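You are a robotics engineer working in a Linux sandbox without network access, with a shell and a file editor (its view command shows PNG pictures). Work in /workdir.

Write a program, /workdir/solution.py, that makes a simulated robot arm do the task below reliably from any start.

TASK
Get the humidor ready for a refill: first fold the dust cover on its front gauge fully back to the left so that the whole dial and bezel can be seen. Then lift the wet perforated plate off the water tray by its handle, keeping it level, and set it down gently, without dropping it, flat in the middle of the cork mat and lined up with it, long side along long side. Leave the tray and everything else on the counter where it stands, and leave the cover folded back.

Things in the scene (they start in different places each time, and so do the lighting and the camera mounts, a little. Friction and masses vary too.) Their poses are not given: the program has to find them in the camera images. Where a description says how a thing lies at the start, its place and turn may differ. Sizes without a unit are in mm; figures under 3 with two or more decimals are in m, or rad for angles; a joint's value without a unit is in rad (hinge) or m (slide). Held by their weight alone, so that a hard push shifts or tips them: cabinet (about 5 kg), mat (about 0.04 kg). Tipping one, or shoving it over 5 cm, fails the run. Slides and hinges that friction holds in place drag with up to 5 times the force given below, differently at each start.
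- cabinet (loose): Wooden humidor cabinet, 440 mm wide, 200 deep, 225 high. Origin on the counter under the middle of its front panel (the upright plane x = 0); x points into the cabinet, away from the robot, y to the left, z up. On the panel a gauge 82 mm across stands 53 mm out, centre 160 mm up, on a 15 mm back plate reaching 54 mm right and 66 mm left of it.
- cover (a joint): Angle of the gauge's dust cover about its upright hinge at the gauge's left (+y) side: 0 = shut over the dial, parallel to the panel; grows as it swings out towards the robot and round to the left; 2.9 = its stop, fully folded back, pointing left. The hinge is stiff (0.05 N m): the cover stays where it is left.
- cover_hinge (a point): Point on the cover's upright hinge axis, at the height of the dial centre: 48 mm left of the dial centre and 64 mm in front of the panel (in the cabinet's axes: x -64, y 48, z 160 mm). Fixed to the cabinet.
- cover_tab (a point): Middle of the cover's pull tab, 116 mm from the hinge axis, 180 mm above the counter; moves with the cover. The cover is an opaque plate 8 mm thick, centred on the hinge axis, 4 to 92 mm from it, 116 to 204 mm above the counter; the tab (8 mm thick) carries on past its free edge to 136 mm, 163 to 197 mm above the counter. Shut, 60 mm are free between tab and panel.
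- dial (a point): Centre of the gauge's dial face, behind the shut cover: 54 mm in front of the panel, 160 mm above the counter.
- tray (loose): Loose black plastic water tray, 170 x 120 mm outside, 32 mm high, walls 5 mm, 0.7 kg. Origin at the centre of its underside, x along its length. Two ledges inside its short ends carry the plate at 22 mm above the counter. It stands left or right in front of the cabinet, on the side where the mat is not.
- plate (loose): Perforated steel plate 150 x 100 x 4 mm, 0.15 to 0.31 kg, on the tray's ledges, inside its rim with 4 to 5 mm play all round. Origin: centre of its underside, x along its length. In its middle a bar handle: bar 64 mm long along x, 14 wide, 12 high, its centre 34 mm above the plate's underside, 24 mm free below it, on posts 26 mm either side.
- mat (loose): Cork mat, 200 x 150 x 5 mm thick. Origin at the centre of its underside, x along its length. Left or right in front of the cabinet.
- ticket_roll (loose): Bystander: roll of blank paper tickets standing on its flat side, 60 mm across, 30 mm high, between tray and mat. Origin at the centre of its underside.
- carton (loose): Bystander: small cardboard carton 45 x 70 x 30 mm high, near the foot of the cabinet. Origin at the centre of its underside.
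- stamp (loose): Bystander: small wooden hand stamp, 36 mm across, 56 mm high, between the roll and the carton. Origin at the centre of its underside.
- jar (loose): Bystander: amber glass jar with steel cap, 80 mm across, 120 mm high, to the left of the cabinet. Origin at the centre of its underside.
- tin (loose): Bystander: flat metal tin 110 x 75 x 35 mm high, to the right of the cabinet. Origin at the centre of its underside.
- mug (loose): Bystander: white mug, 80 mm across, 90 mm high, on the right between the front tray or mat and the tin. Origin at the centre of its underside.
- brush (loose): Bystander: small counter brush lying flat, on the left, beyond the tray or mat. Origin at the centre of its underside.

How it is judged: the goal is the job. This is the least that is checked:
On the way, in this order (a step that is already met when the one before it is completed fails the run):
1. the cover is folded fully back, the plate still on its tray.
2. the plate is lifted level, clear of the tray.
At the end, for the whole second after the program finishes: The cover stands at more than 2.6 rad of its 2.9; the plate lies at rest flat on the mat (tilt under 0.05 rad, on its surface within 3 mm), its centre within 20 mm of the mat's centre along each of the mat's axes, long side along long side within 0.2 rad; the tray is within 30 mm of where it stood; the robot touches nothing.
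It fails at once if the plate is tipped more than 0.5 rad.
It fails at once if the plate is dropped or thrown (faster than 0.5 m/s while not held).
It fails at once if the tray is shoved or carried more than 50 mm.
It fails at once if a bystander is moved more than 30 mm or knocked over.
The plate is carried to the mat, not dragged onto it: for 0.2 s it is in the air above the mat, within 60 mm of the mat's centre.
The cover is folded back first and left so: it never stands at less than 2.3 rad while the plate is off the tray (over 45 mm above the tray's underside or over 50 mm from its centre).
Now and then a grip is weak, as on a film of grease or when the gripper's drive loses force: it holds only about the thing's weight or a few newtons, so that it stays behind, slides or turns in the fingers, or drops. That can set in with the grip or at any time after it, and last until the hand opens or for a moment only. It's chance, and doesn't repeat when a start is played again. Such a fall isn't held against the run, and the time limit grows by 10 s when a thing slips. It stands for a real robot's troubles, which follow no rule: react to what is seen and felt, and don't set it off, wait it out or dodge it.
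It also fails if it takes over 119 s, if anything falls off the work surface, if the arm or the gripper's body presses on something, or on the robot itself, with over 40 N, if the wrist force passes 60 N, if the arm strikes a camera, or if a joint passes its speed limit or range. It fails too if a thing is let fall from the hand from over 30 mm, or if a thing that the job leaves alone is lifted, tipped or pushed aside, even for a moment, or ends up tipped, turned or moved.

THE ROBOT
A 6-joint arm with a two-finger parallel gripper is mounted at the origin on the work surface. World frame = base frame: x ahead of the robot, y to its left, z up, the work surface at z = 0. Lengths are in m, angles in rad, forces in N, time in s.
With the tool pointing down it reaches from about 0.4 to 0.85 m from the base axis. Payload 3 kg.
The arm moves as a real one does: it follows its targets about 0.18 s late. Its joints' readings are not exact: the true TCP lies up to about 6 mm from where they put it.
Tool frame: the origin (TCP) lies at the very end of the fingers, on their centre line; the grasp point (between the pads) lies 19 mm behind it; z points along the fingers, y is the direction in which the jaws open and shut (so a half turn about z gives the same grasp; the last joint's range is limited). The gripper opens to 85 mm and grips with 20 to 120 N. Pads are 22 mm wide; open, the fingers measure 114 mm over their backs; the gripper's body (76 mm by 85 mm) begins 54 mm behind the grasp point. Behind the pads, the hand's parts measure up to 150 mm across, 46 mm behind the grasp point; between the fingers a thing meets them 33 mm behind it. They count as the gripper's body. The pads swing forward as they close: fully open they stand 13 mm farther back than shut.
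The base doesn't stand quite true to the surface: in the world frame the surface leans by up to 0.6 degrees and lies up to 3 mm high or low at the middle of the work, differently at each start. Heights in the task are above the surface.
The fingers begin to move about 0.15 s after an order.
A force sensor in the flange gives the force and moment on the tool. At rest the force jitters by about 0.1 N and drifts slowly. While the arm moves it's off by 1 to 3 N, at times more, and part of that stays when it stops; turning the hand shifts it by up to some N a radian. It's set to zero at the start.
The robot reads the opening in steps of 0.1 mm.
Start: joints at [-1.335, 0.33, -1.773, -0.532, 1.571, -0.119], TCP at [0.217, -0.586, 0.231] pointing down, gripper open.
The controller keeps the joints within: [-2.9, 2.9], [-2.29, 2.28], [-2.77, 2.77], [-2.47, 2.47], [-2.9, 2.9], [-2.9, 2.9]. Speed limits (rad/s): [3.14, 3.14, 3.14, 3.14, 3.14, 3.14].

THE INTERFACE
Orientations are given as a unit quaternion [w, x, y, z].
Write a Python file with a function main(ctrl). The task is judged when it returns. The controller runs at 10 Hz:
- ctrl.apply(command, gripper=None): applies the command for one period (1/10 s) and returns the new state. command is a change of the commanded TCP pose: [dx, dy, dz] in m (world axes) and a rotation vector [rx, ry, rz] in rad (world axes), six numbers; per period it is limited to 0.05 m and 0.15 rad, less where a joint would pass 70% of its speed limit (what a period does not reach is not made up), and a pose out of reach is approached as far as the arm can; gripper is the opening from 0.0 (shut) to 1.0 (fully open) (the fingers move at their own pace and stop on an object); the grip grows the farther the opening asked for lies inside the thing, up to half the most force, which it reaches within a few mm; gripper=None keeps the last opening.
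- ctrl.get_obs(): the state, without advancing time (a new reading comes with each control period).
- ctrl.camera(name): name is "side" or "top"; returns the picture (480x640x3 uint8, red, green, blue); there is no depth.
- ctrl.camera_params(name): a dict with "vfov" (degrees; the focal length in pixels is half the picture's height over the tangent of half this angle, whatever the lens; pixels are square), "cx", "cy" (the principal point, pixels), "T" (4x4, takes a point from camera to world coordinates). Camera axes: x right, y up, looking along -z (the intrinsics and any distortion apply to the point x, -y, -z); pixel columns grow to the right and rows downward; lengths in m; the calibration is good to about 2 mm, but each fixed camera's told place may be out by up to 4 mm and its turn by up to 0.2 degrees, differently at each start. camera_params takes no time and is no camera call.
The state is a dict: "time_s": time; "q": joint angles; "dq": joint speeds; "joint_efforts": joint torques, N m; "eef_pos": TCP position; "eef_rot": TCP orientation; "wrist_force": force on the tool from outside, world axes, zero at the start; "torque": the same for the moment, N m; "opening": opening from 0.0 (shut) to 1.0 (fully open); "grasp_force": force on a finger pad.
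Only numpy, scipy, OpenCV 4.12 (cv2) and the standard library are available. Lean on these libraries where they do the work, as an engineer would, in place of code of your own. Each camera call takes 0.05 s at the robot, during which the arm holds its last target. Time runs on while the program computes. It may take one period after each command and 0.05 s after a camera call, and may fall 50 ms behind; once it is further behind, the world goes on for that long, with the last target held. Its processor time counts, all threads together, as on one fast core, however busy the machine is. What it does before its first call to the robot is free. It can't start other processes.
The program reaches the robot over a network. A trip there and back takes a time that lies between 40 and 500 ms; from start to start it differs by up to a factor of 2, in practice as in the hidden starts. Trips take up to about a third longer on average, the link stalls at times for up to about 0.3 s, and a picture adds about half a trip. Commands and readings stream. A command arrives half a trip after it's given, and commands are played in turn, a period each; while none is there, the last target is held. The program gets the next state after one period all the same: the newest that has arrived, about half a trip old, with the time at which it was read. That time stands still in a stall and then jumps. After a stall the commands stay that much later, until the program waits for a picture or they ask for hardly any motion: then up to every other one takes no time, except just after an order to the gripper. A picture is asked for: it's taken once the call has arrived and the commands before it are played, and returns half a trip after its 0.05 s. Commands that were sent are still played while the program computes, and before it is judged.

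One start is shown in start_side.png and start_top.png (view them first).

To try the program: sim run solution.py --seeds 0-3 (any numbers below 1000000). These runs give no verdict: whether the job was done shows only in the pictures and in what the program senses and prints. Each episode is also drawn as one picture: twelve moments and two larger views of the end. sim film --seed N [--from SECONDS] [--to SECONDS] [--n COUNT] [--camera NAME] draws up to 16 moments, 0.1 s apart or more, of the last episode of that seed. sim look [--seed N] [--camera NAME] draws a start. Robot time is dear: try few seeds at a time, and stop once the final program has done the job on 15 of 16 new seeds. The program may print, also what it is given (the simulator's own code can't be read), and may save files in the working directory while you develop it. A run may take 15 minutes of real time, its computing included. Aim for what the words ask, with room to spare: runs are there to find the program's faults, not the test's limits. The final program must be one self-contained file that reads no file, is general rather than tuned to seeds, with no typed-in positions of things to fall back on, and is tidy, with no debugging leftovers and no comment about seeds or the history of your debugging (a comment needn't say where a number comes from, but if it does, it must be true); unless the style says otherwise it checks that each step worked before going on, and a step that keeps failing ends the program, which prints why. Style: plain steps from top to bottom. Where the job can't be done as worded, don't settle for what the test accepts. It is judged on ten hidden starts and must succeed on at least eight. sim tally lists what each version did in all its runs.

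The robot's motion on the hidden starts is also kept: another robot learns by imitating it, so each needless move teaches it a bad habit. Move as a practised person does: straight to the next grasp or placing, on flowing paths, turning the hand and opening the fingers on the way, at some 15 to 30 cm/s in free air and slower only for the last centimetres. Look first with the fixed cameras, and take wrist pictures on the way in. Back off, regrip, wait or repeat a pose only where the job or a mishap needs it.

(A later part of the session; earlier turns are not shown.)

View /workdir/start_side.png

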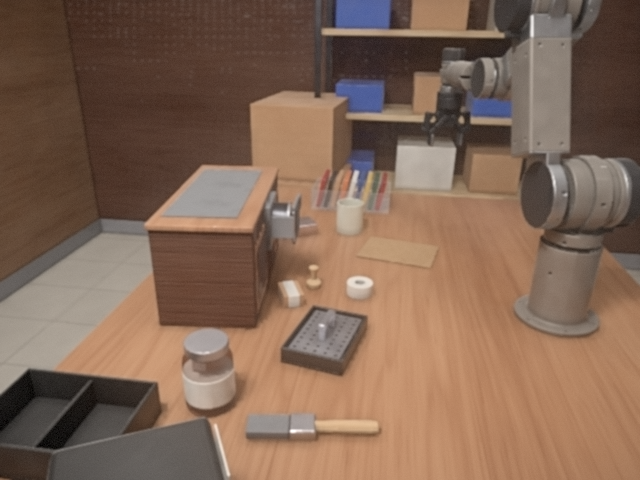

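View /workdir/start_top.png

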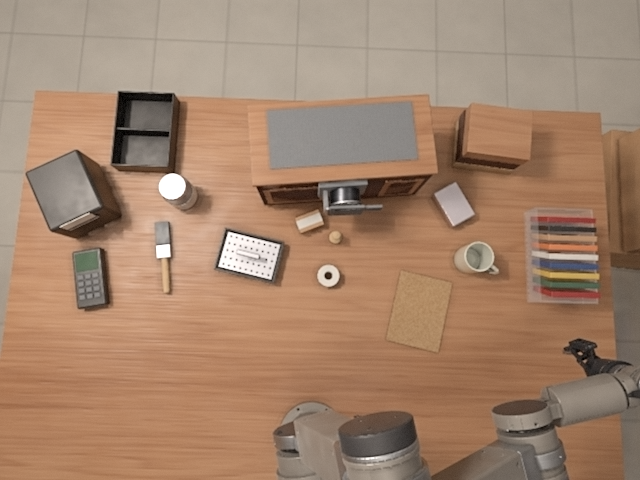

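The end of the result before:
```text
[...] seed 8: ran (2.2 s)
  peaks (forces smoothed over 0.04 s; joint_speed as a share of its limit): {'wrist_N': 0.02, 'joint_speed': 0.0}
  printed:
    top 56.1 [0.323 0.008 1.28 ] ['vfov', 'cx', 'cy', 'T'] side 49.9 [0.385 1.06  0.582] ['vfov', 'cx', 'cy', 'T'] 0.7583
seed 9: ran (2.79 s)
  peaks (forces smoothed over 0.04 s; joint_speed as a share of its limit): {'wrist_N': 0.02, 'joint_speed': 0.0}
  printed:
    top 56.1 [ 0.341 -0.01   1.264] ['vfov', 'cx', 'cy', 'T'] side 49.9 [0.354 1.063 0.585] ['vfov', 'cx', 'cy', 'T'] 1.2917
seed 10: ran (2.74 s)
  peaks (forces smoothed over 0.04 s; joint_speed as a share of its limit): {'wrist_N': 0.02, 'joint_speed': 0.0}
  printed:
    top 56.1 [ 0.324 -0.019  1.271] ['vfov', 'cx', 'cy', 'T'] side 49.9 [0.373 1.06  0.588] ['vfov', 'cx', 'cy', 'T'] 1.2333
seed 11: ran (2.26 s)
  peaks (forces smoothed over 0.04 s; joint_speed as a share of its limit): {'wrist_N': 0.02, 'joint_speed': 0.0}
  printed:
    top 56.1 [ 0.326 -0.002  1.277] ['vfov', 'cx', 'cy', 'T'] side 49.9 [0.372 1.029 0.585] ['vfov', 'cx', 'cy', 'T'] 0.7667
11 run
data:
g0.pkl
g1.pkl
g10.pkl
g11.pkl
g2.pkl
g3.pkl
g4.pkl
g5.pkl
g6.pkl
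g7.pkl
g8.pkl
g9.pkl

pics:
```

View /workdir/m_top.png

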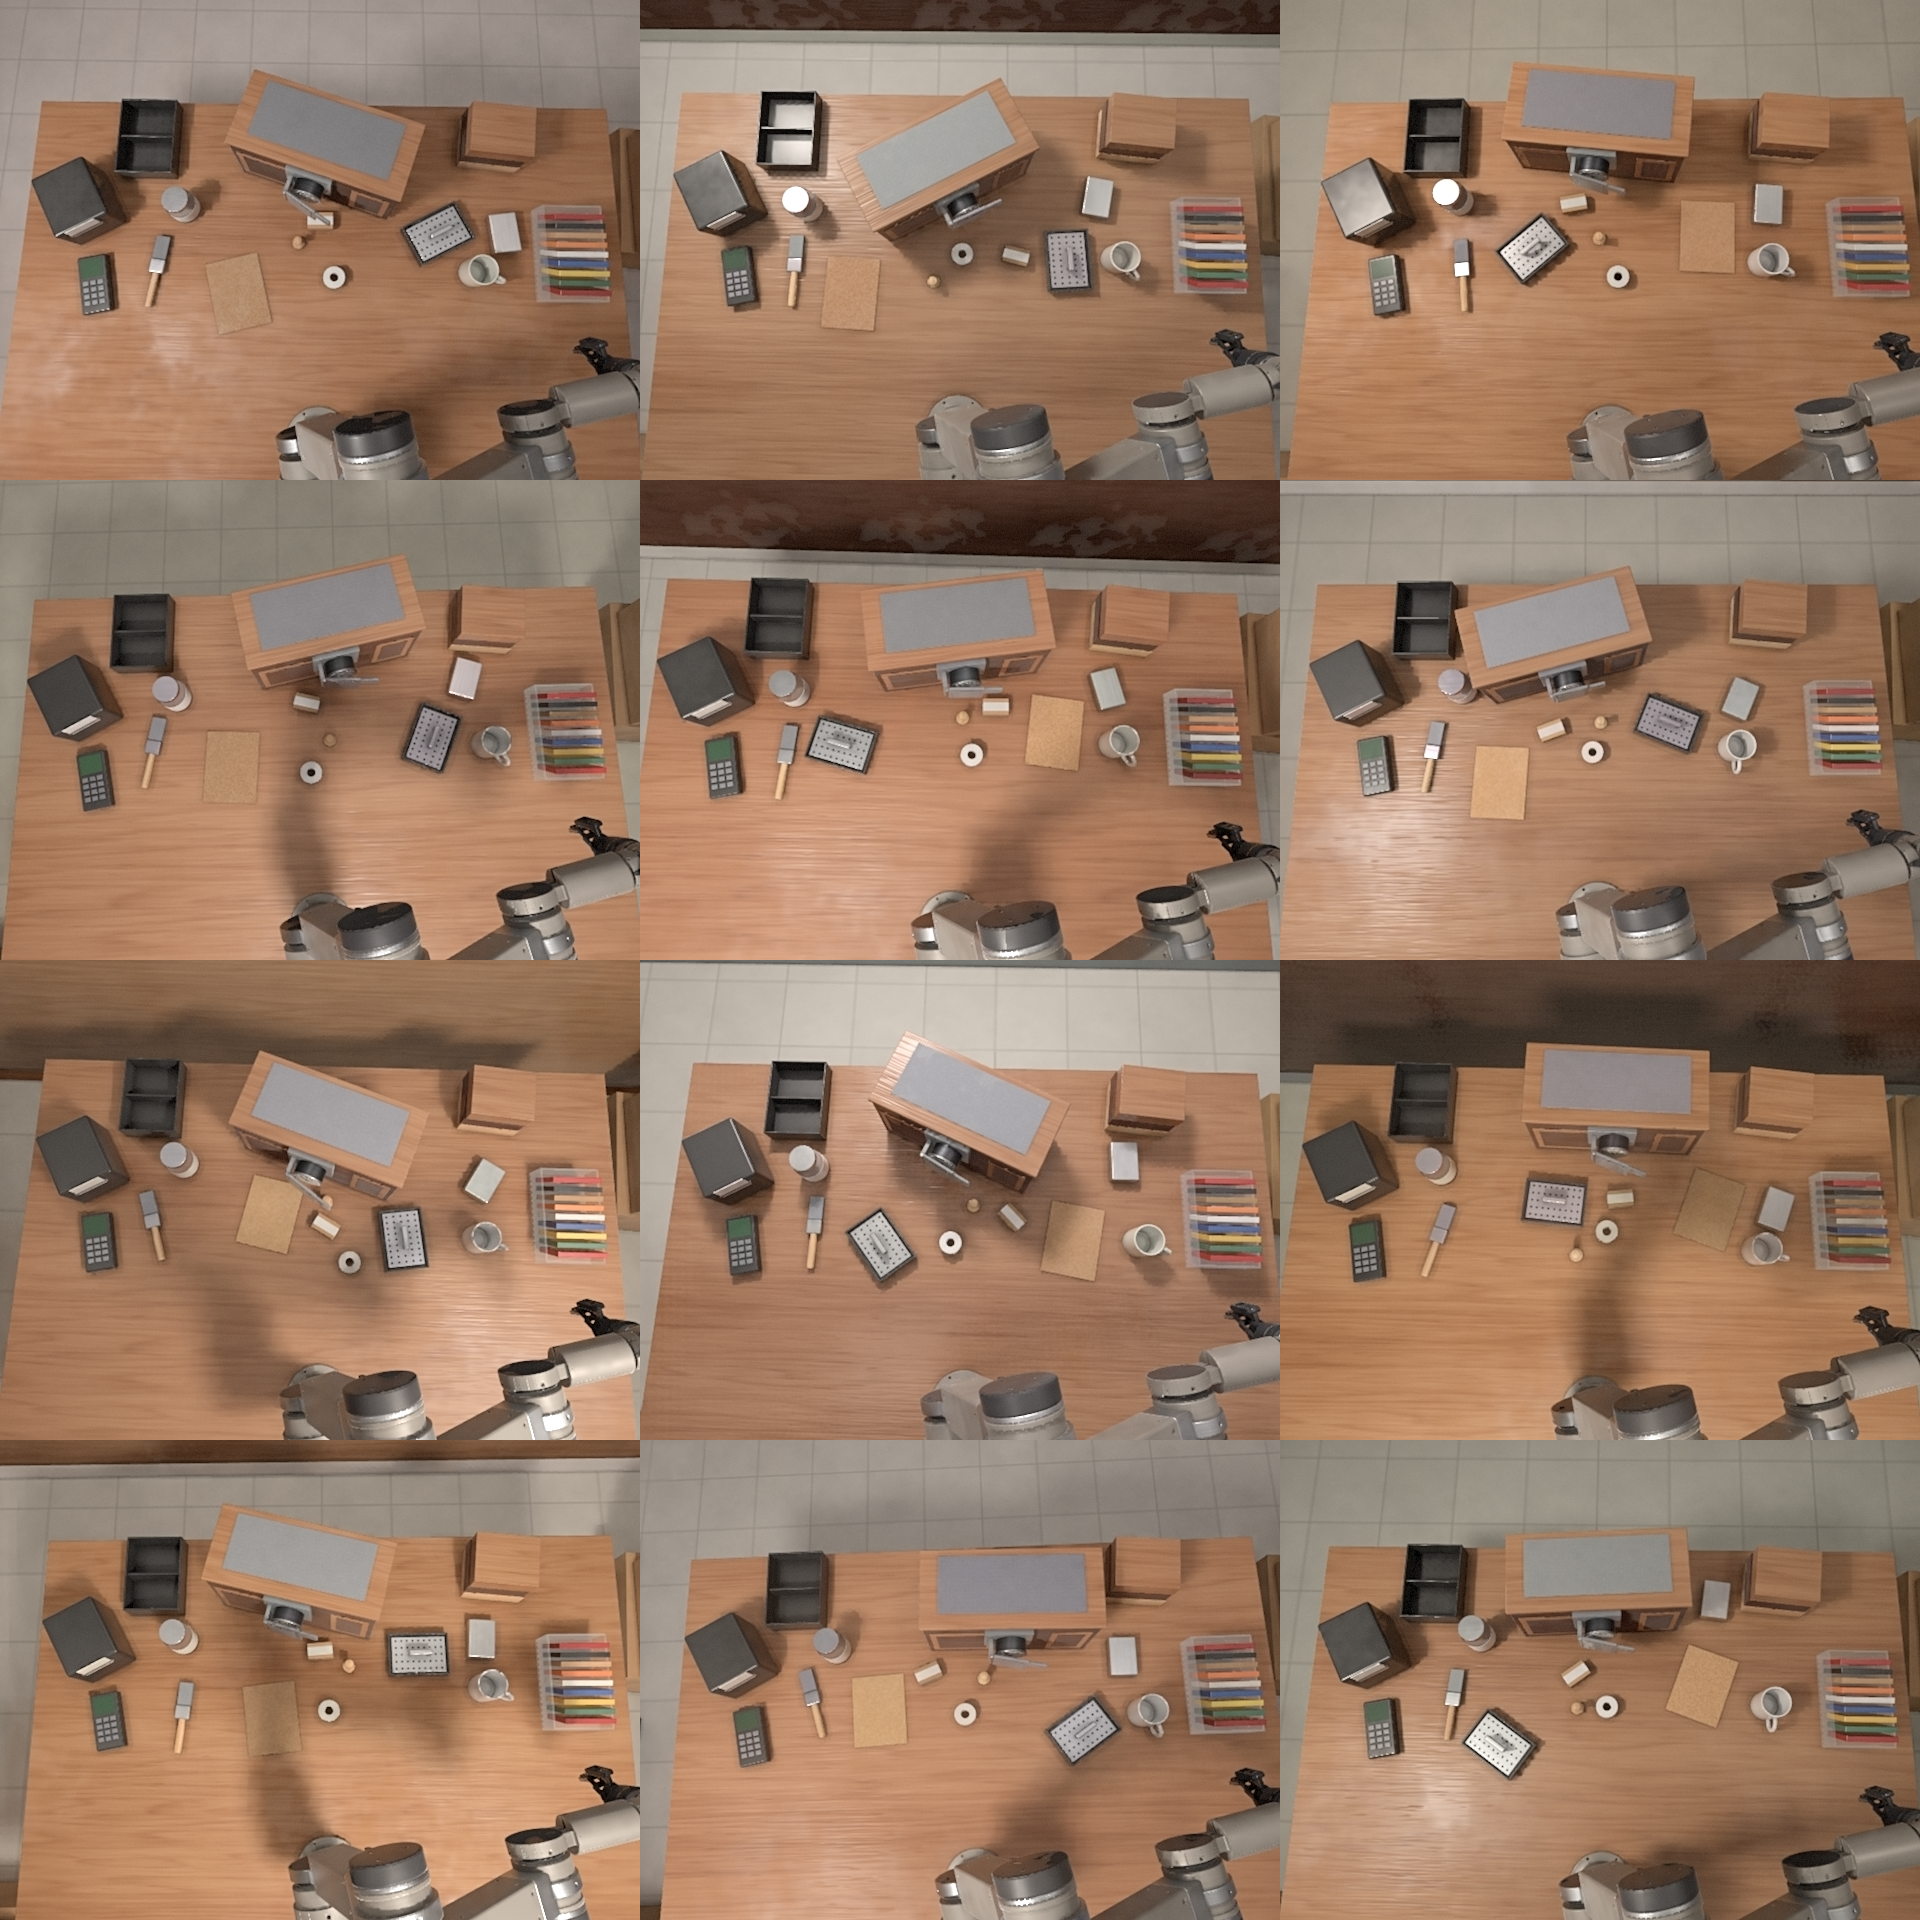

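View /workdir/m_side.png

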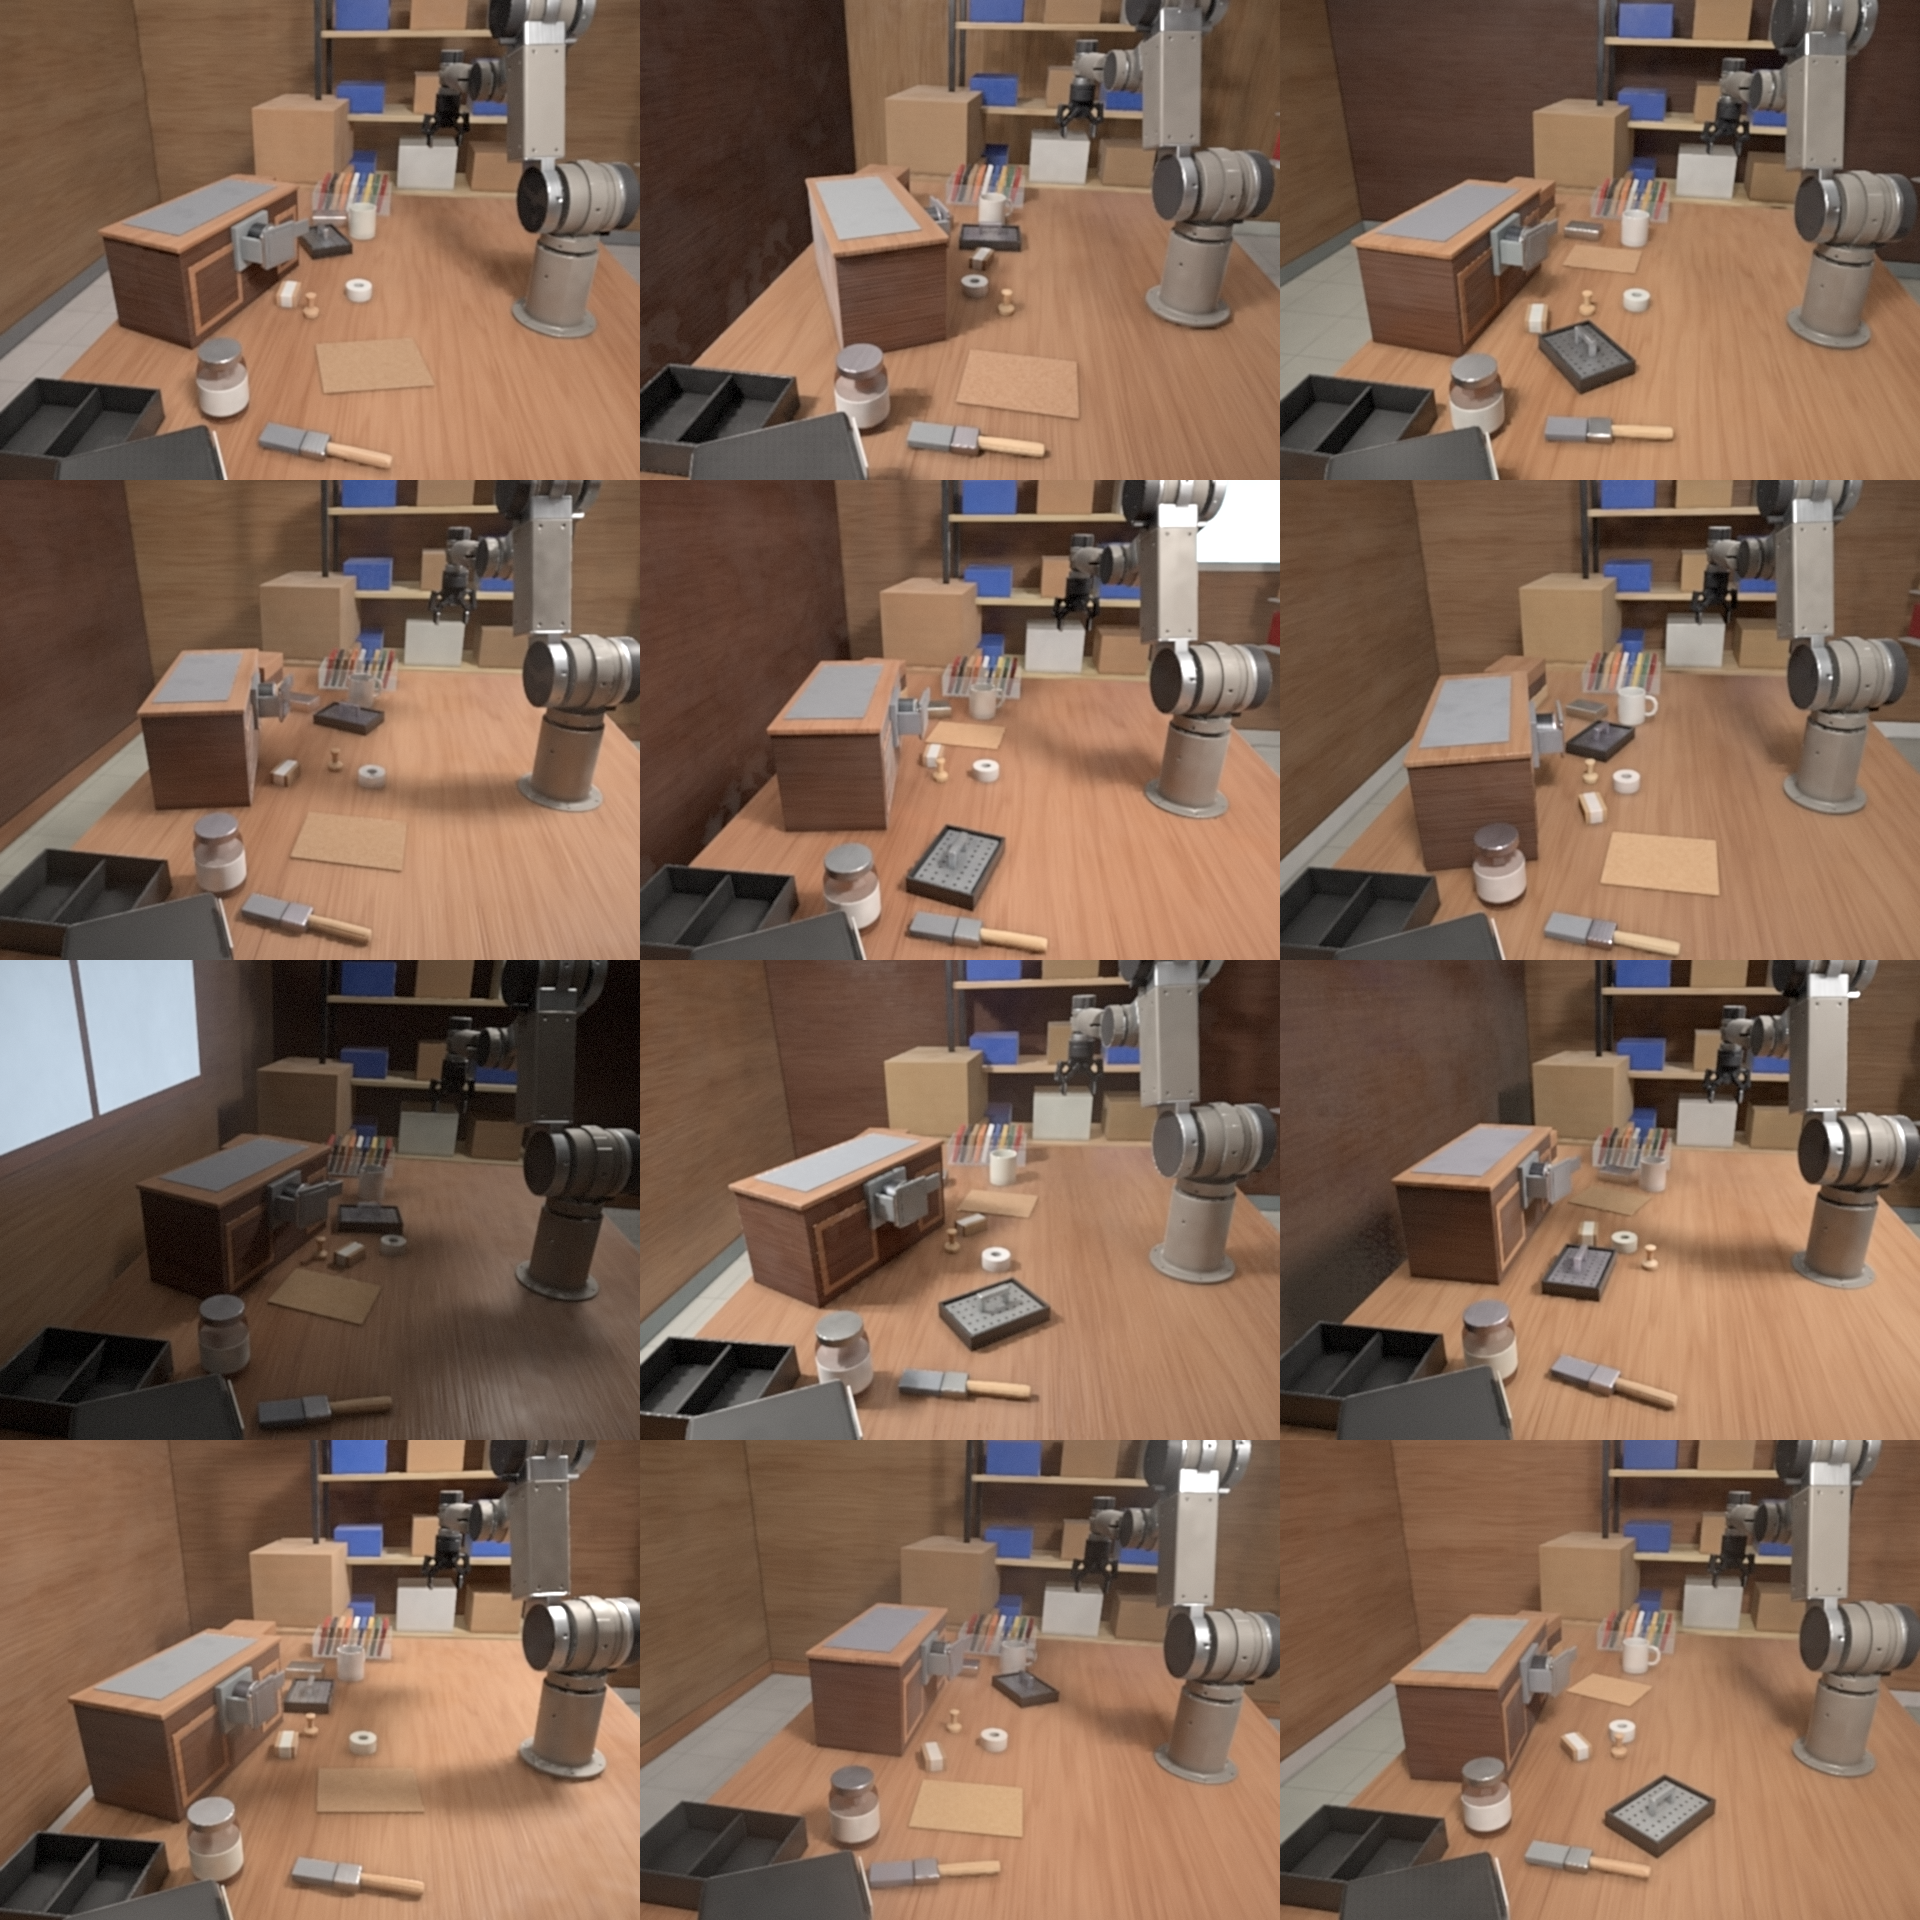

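```bash
cd /workdir; cat > util.py <<'E'
import pickle,cv2,numpy as np
def load(i): return pickle.load(open(f'data/g{i}.pkl','rb'))
def proj(p,X):
    T=p['T'];c=(np.asarray(X)-T[:3,3])@T[:3,:3];f=240/np.tan(np.radians(p['vfov'])/2)
    return np.stack([p['cx']+f*c[...,0]/-c[...,2],p['cy']-f*c[...,1]/-c[...,2]],-1)
def rect(p,im,z,xr,yr,s):
    xs=np.arange(xr[1],xr[0],-s);ys=np.arange(yr[1],yr[0],-s)
    X,Y=np.meshgrid(xs,ys,indexing='ij');uv=proj(p,np.stack([X,Y,0*X+z],-1)).astype('f4')
    return cv2.remap(im,uv[...,0],uv[...,1],cv2.INTER_CUBIC)
E
python3 -c "
from util import *
o=[]
for i in (0,2,7,8):
    d=load(i);o.append(np.hstack([cv2.resize(d['top'][1][60:260,210:450],None,fx=4,fy=4,interpolation=cv2.INTER_CUBIC)[:,:],cv2.resize(d['side'][1][160:360,100:340],None,fx=4,fy=4,interpolation=cv2.INTER_CUBIC)]))
cv2.imwrite('a.png',np.vstack(o[:2])[...,::-1]);cv2.imwrite('b.png',np.vstack(o[2:])[...,::-1])
"
```

View /workdir/a.png

View /workdir/b.png

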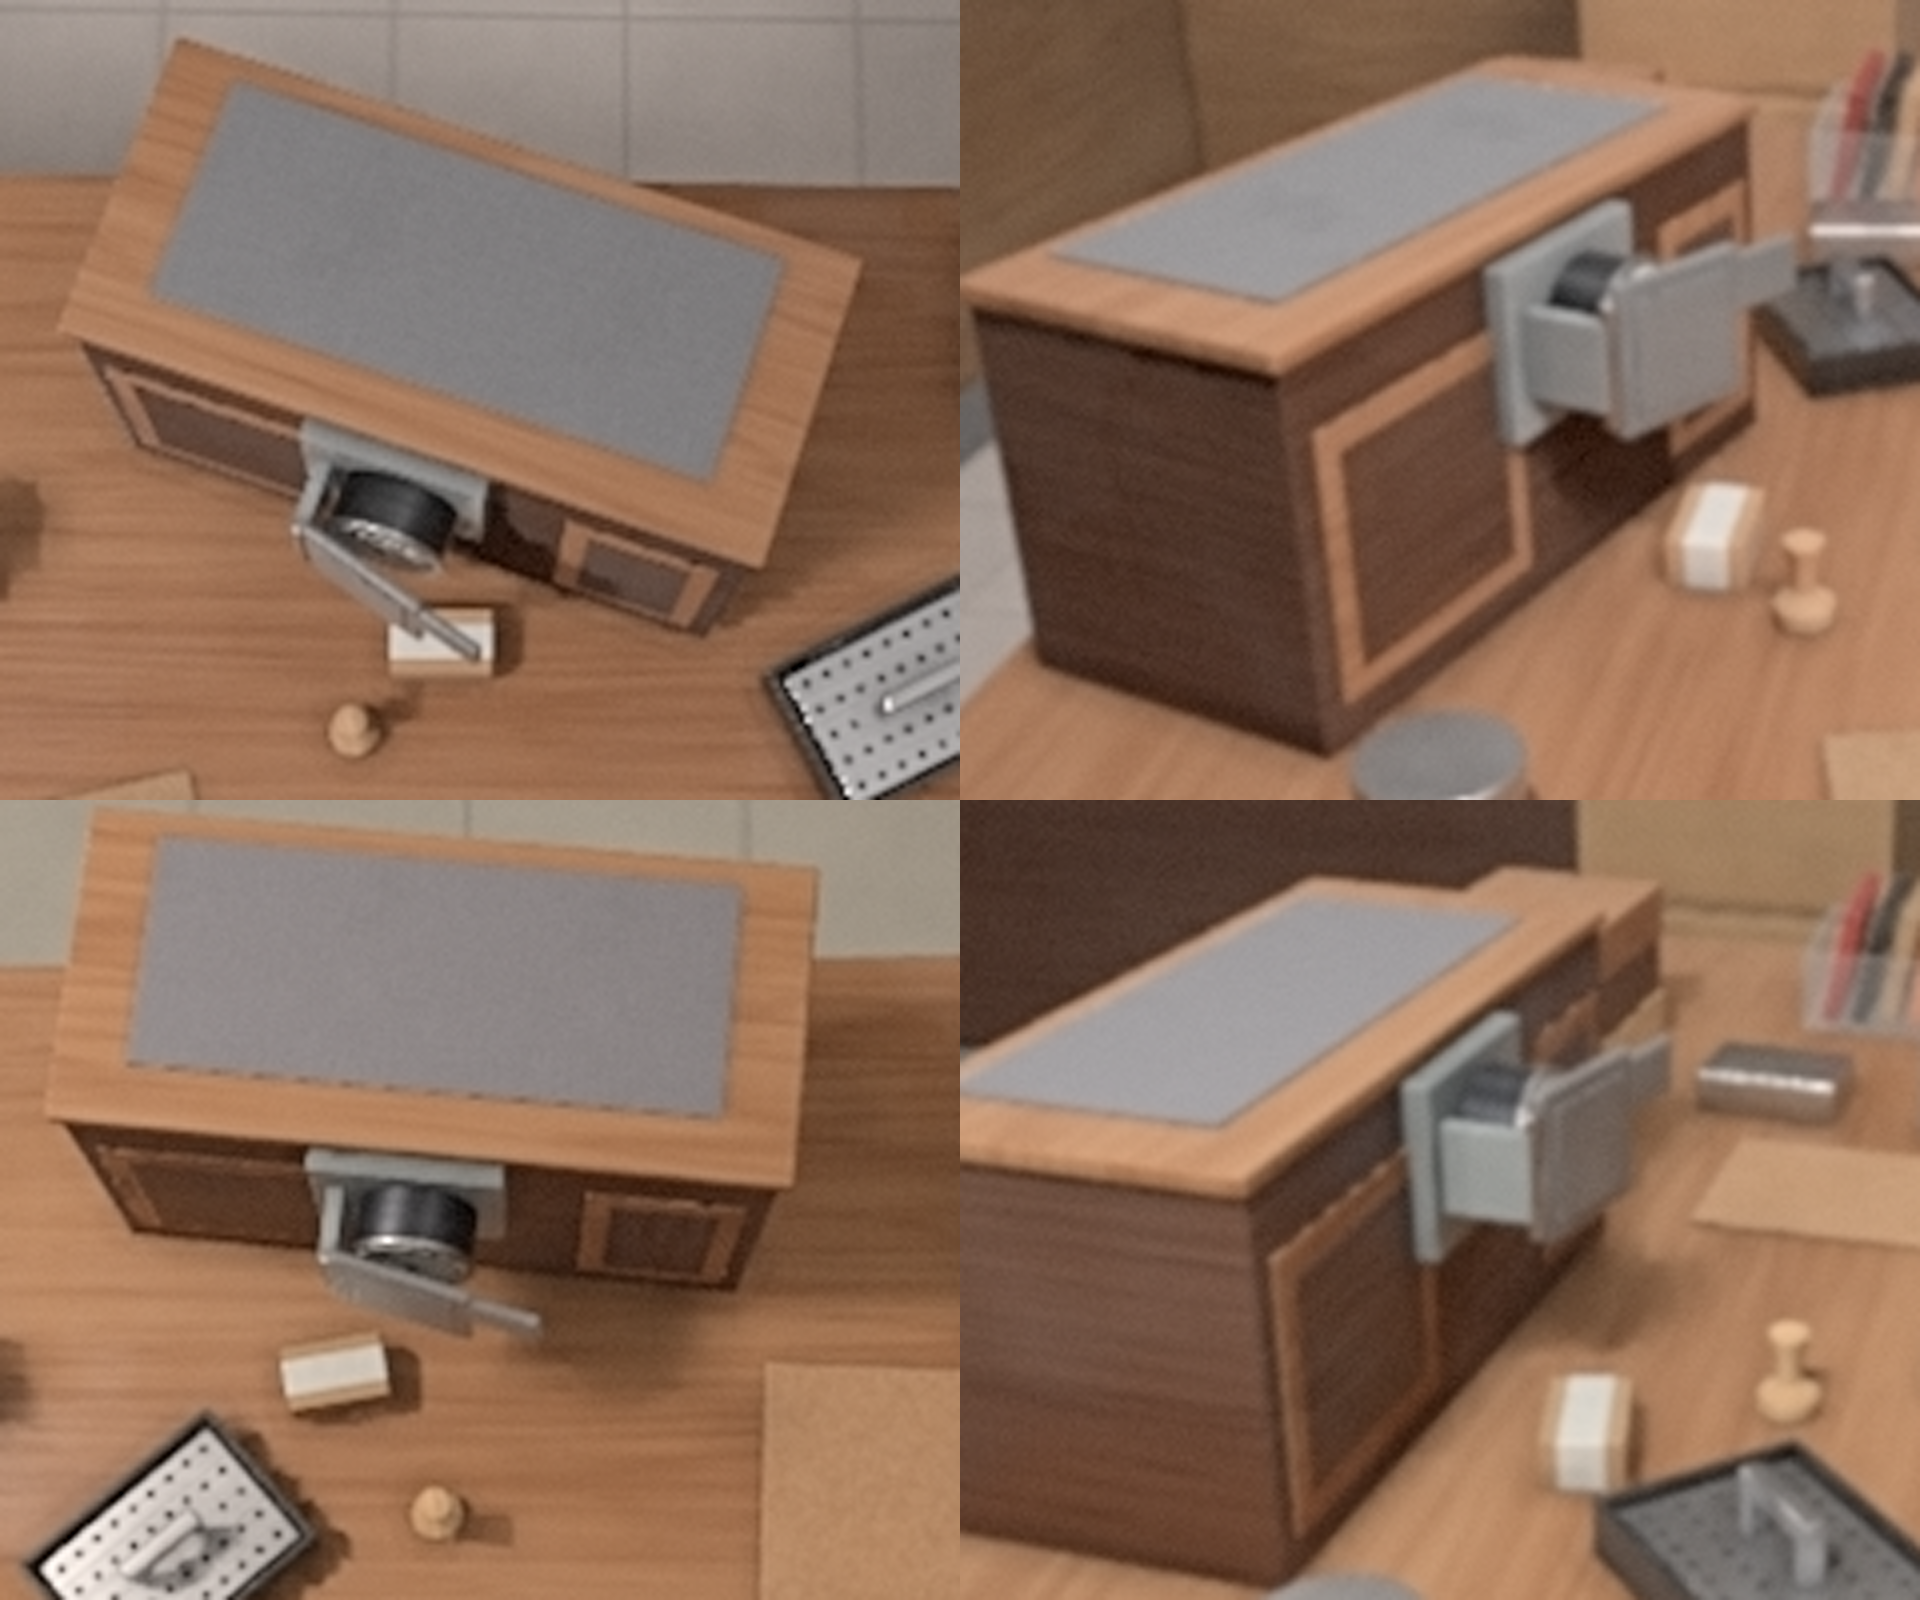

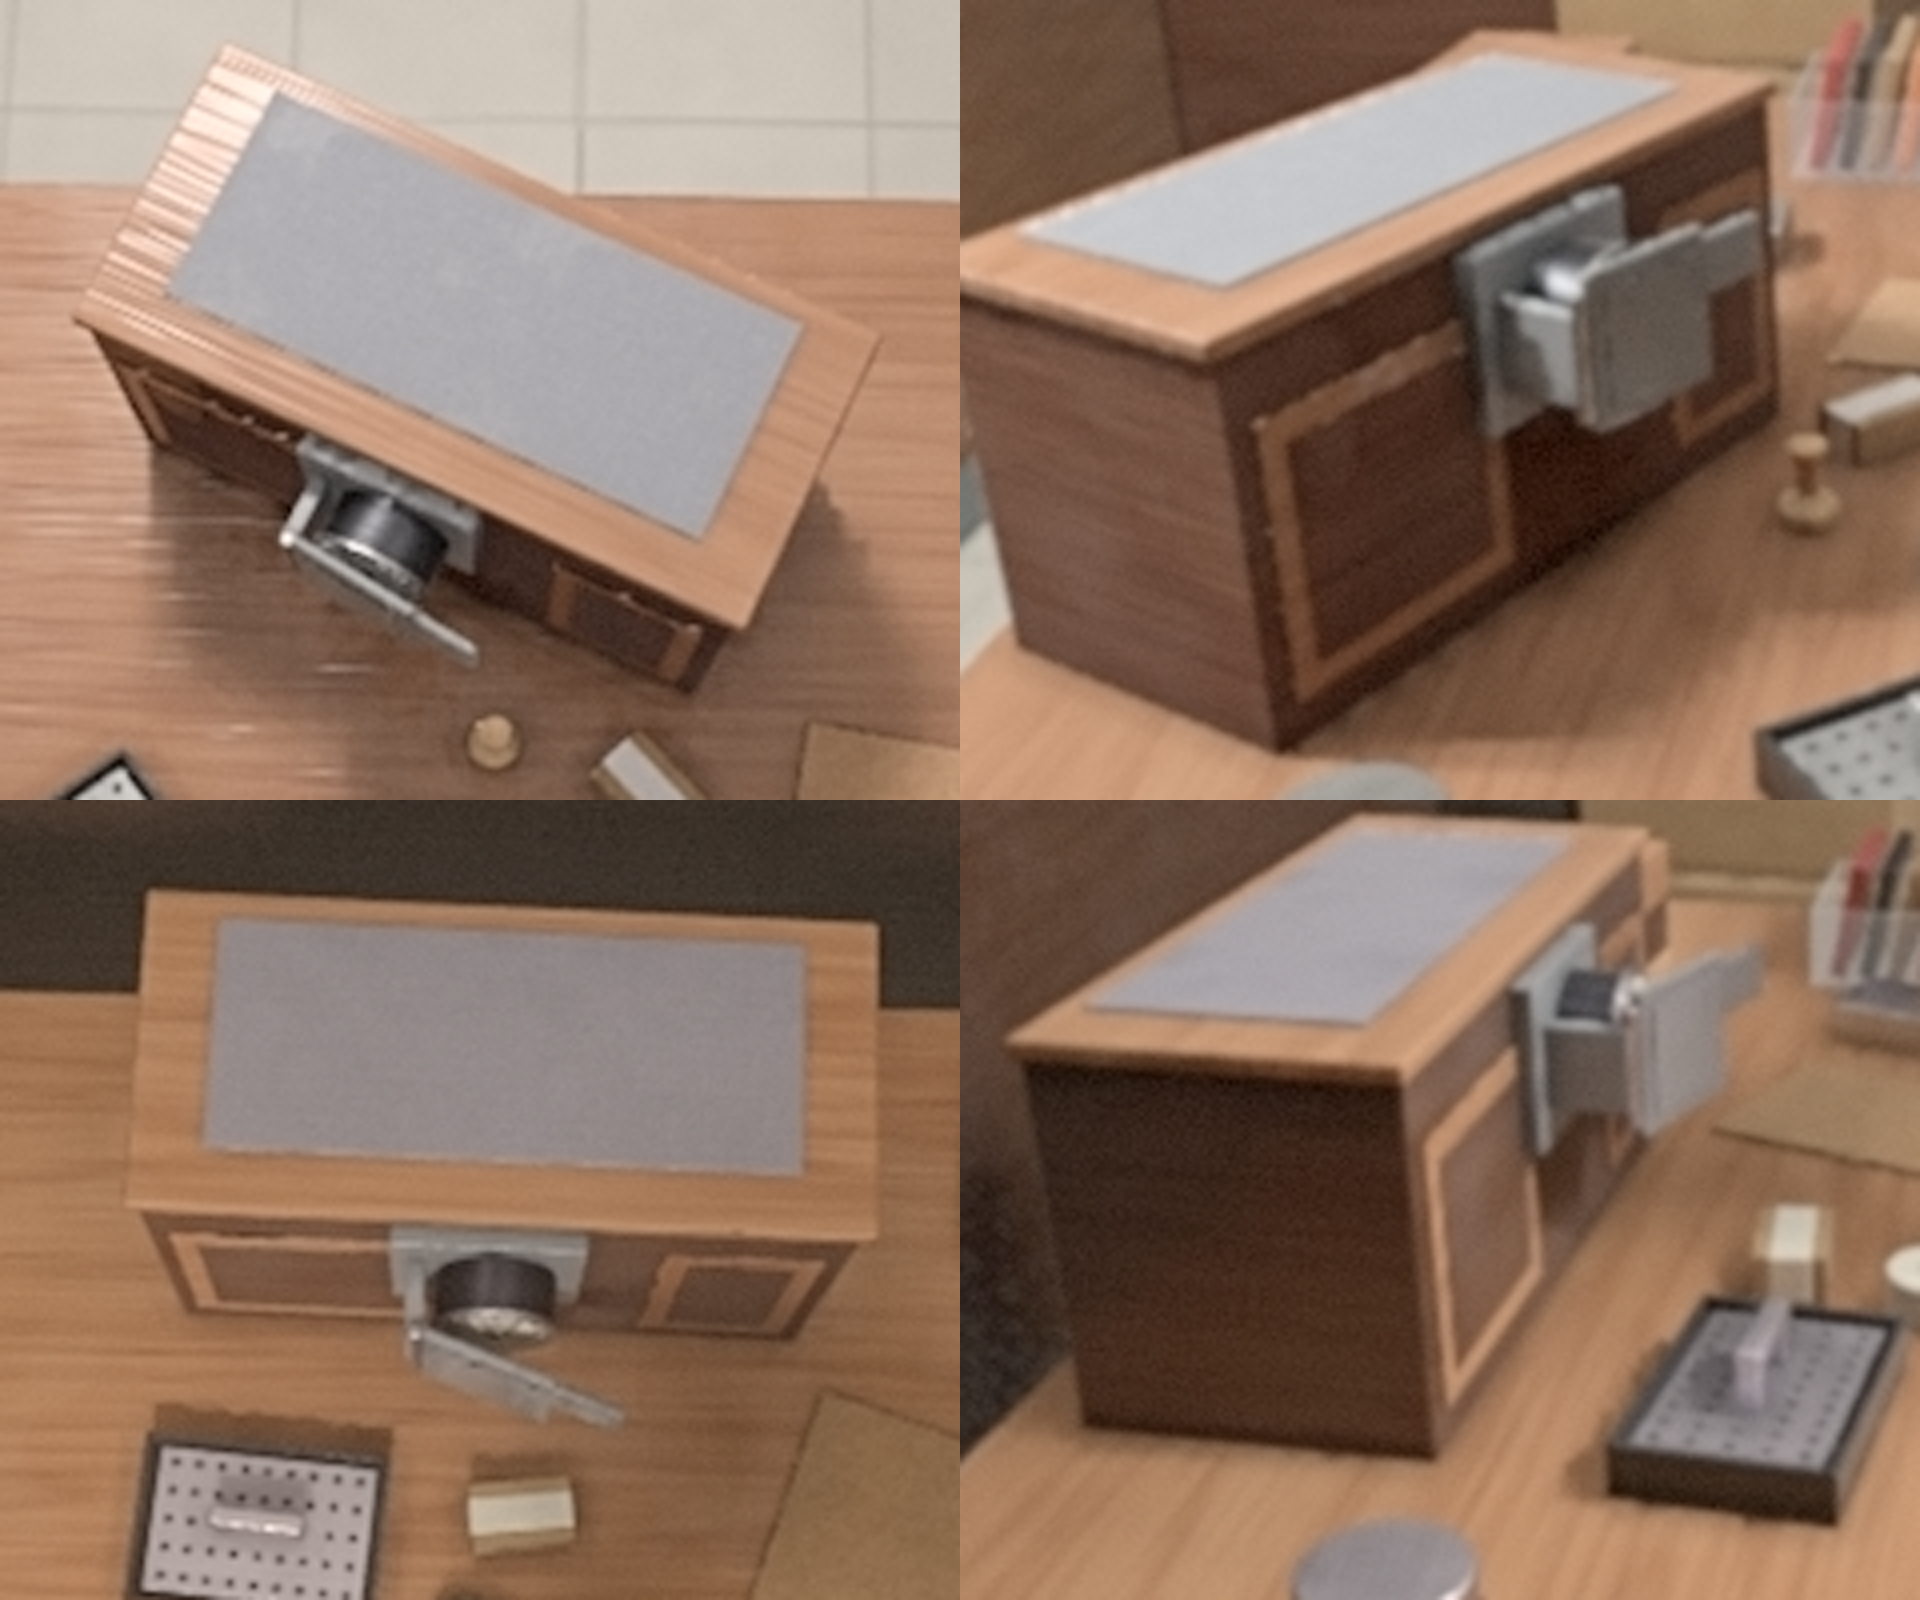

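```bash
cd /workdir; python3 -c "
from util import *
o=[];h=[]
for i in range(12):
    p,im=load(i)['top']
    r=rect(p,im,.005,(.2,.8),(-.55,.55),.002)
    f=cv2.GaussianBlur(r.astype('f4'),(0,0),1)+1
    l=np.log(f); hue=(f[...,1]-f[...,2])/(f[...,0]-f[...,2]+5)
    h.append(np.clip((hue-np.median(hue))*500+128,0,255).astype('u1'))
    r=rect(p,im,.225,(.5,1.0),(-.4,.4),.001)
    hs=cv2.cvtColor(cv2.GaussianBlur(r,(0,0),1),cv2.COLOR_RGB2HSV)
    m=cv2.morphologyEx((hs[...,1]<60).astype('u1'),cv2.MORPH_OPEN,np.ones((9,9)))
    for c in cv2.findContours(m,cv2.RETR_LIST,cv2.CHAIN_APPROX_NONE)[0]:
        a=cv2.contourArea(c);R=cv2.minAreaRect(c)
        if 35000<a<60000 and a>.9*R[1][0]*R[1][1]:
            print(i,round(1-R[0][1]/1e3,3),round(.4-R[0][0]/1e3,3),np.round(R[1],1),round(R[2],1),a)
            an=R[2] if R[1][0]>R[1][1] else R[2]-90
            M=cv2.getRotationMatrix2D(R[0],an,1);M[:,2]+=np.array([300,150])-R[0]
            o.append(cv2.warpAffine(r,M,(600,400)))
cv2.imwrite('a.png',np.vstack([np.hstack(h[r*3:r*3+3]) for r in range(4)]))
av=np.mean(o,0).astype('u1');cv2.imwrite('b.png',cv2.resize(av,None,fx=3,fy=3,interpolation=cv2.INTER_CUBIC)[...,::-1])
"
```

View /workdir/a.png

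View /workdir/b.png

```text
0 0.774 -0.012 [361.  149.8] 18.6 53287.5
1 0.701 0.059 [154.4 364.8] 61.9 54803.0
2 0.827 0.027 [358.6 147.8] 6.3 52177.5
3 0.803 -0.032 [149.  358.5] 78.0 52614.5
4 0.76 0.004 [147.9 357.1] 81.5 52036.5
5 0.741 0.109 [150.4 360.3] 75.0 53476.0
6 0.714 -0.015 [360.8 150.9] 19.6 53656.5
8 0.807 -0.042 [358.3 148.3] 1.5 52381.5
9 0.787 0.067 [357.3 148.7] 14.0 52392.0
10 0.736 -0.107 [358.8 148.4] 1.7 52334.5
11 0.799 0.026 [148.5 358.4] 86.8 52495.0
```

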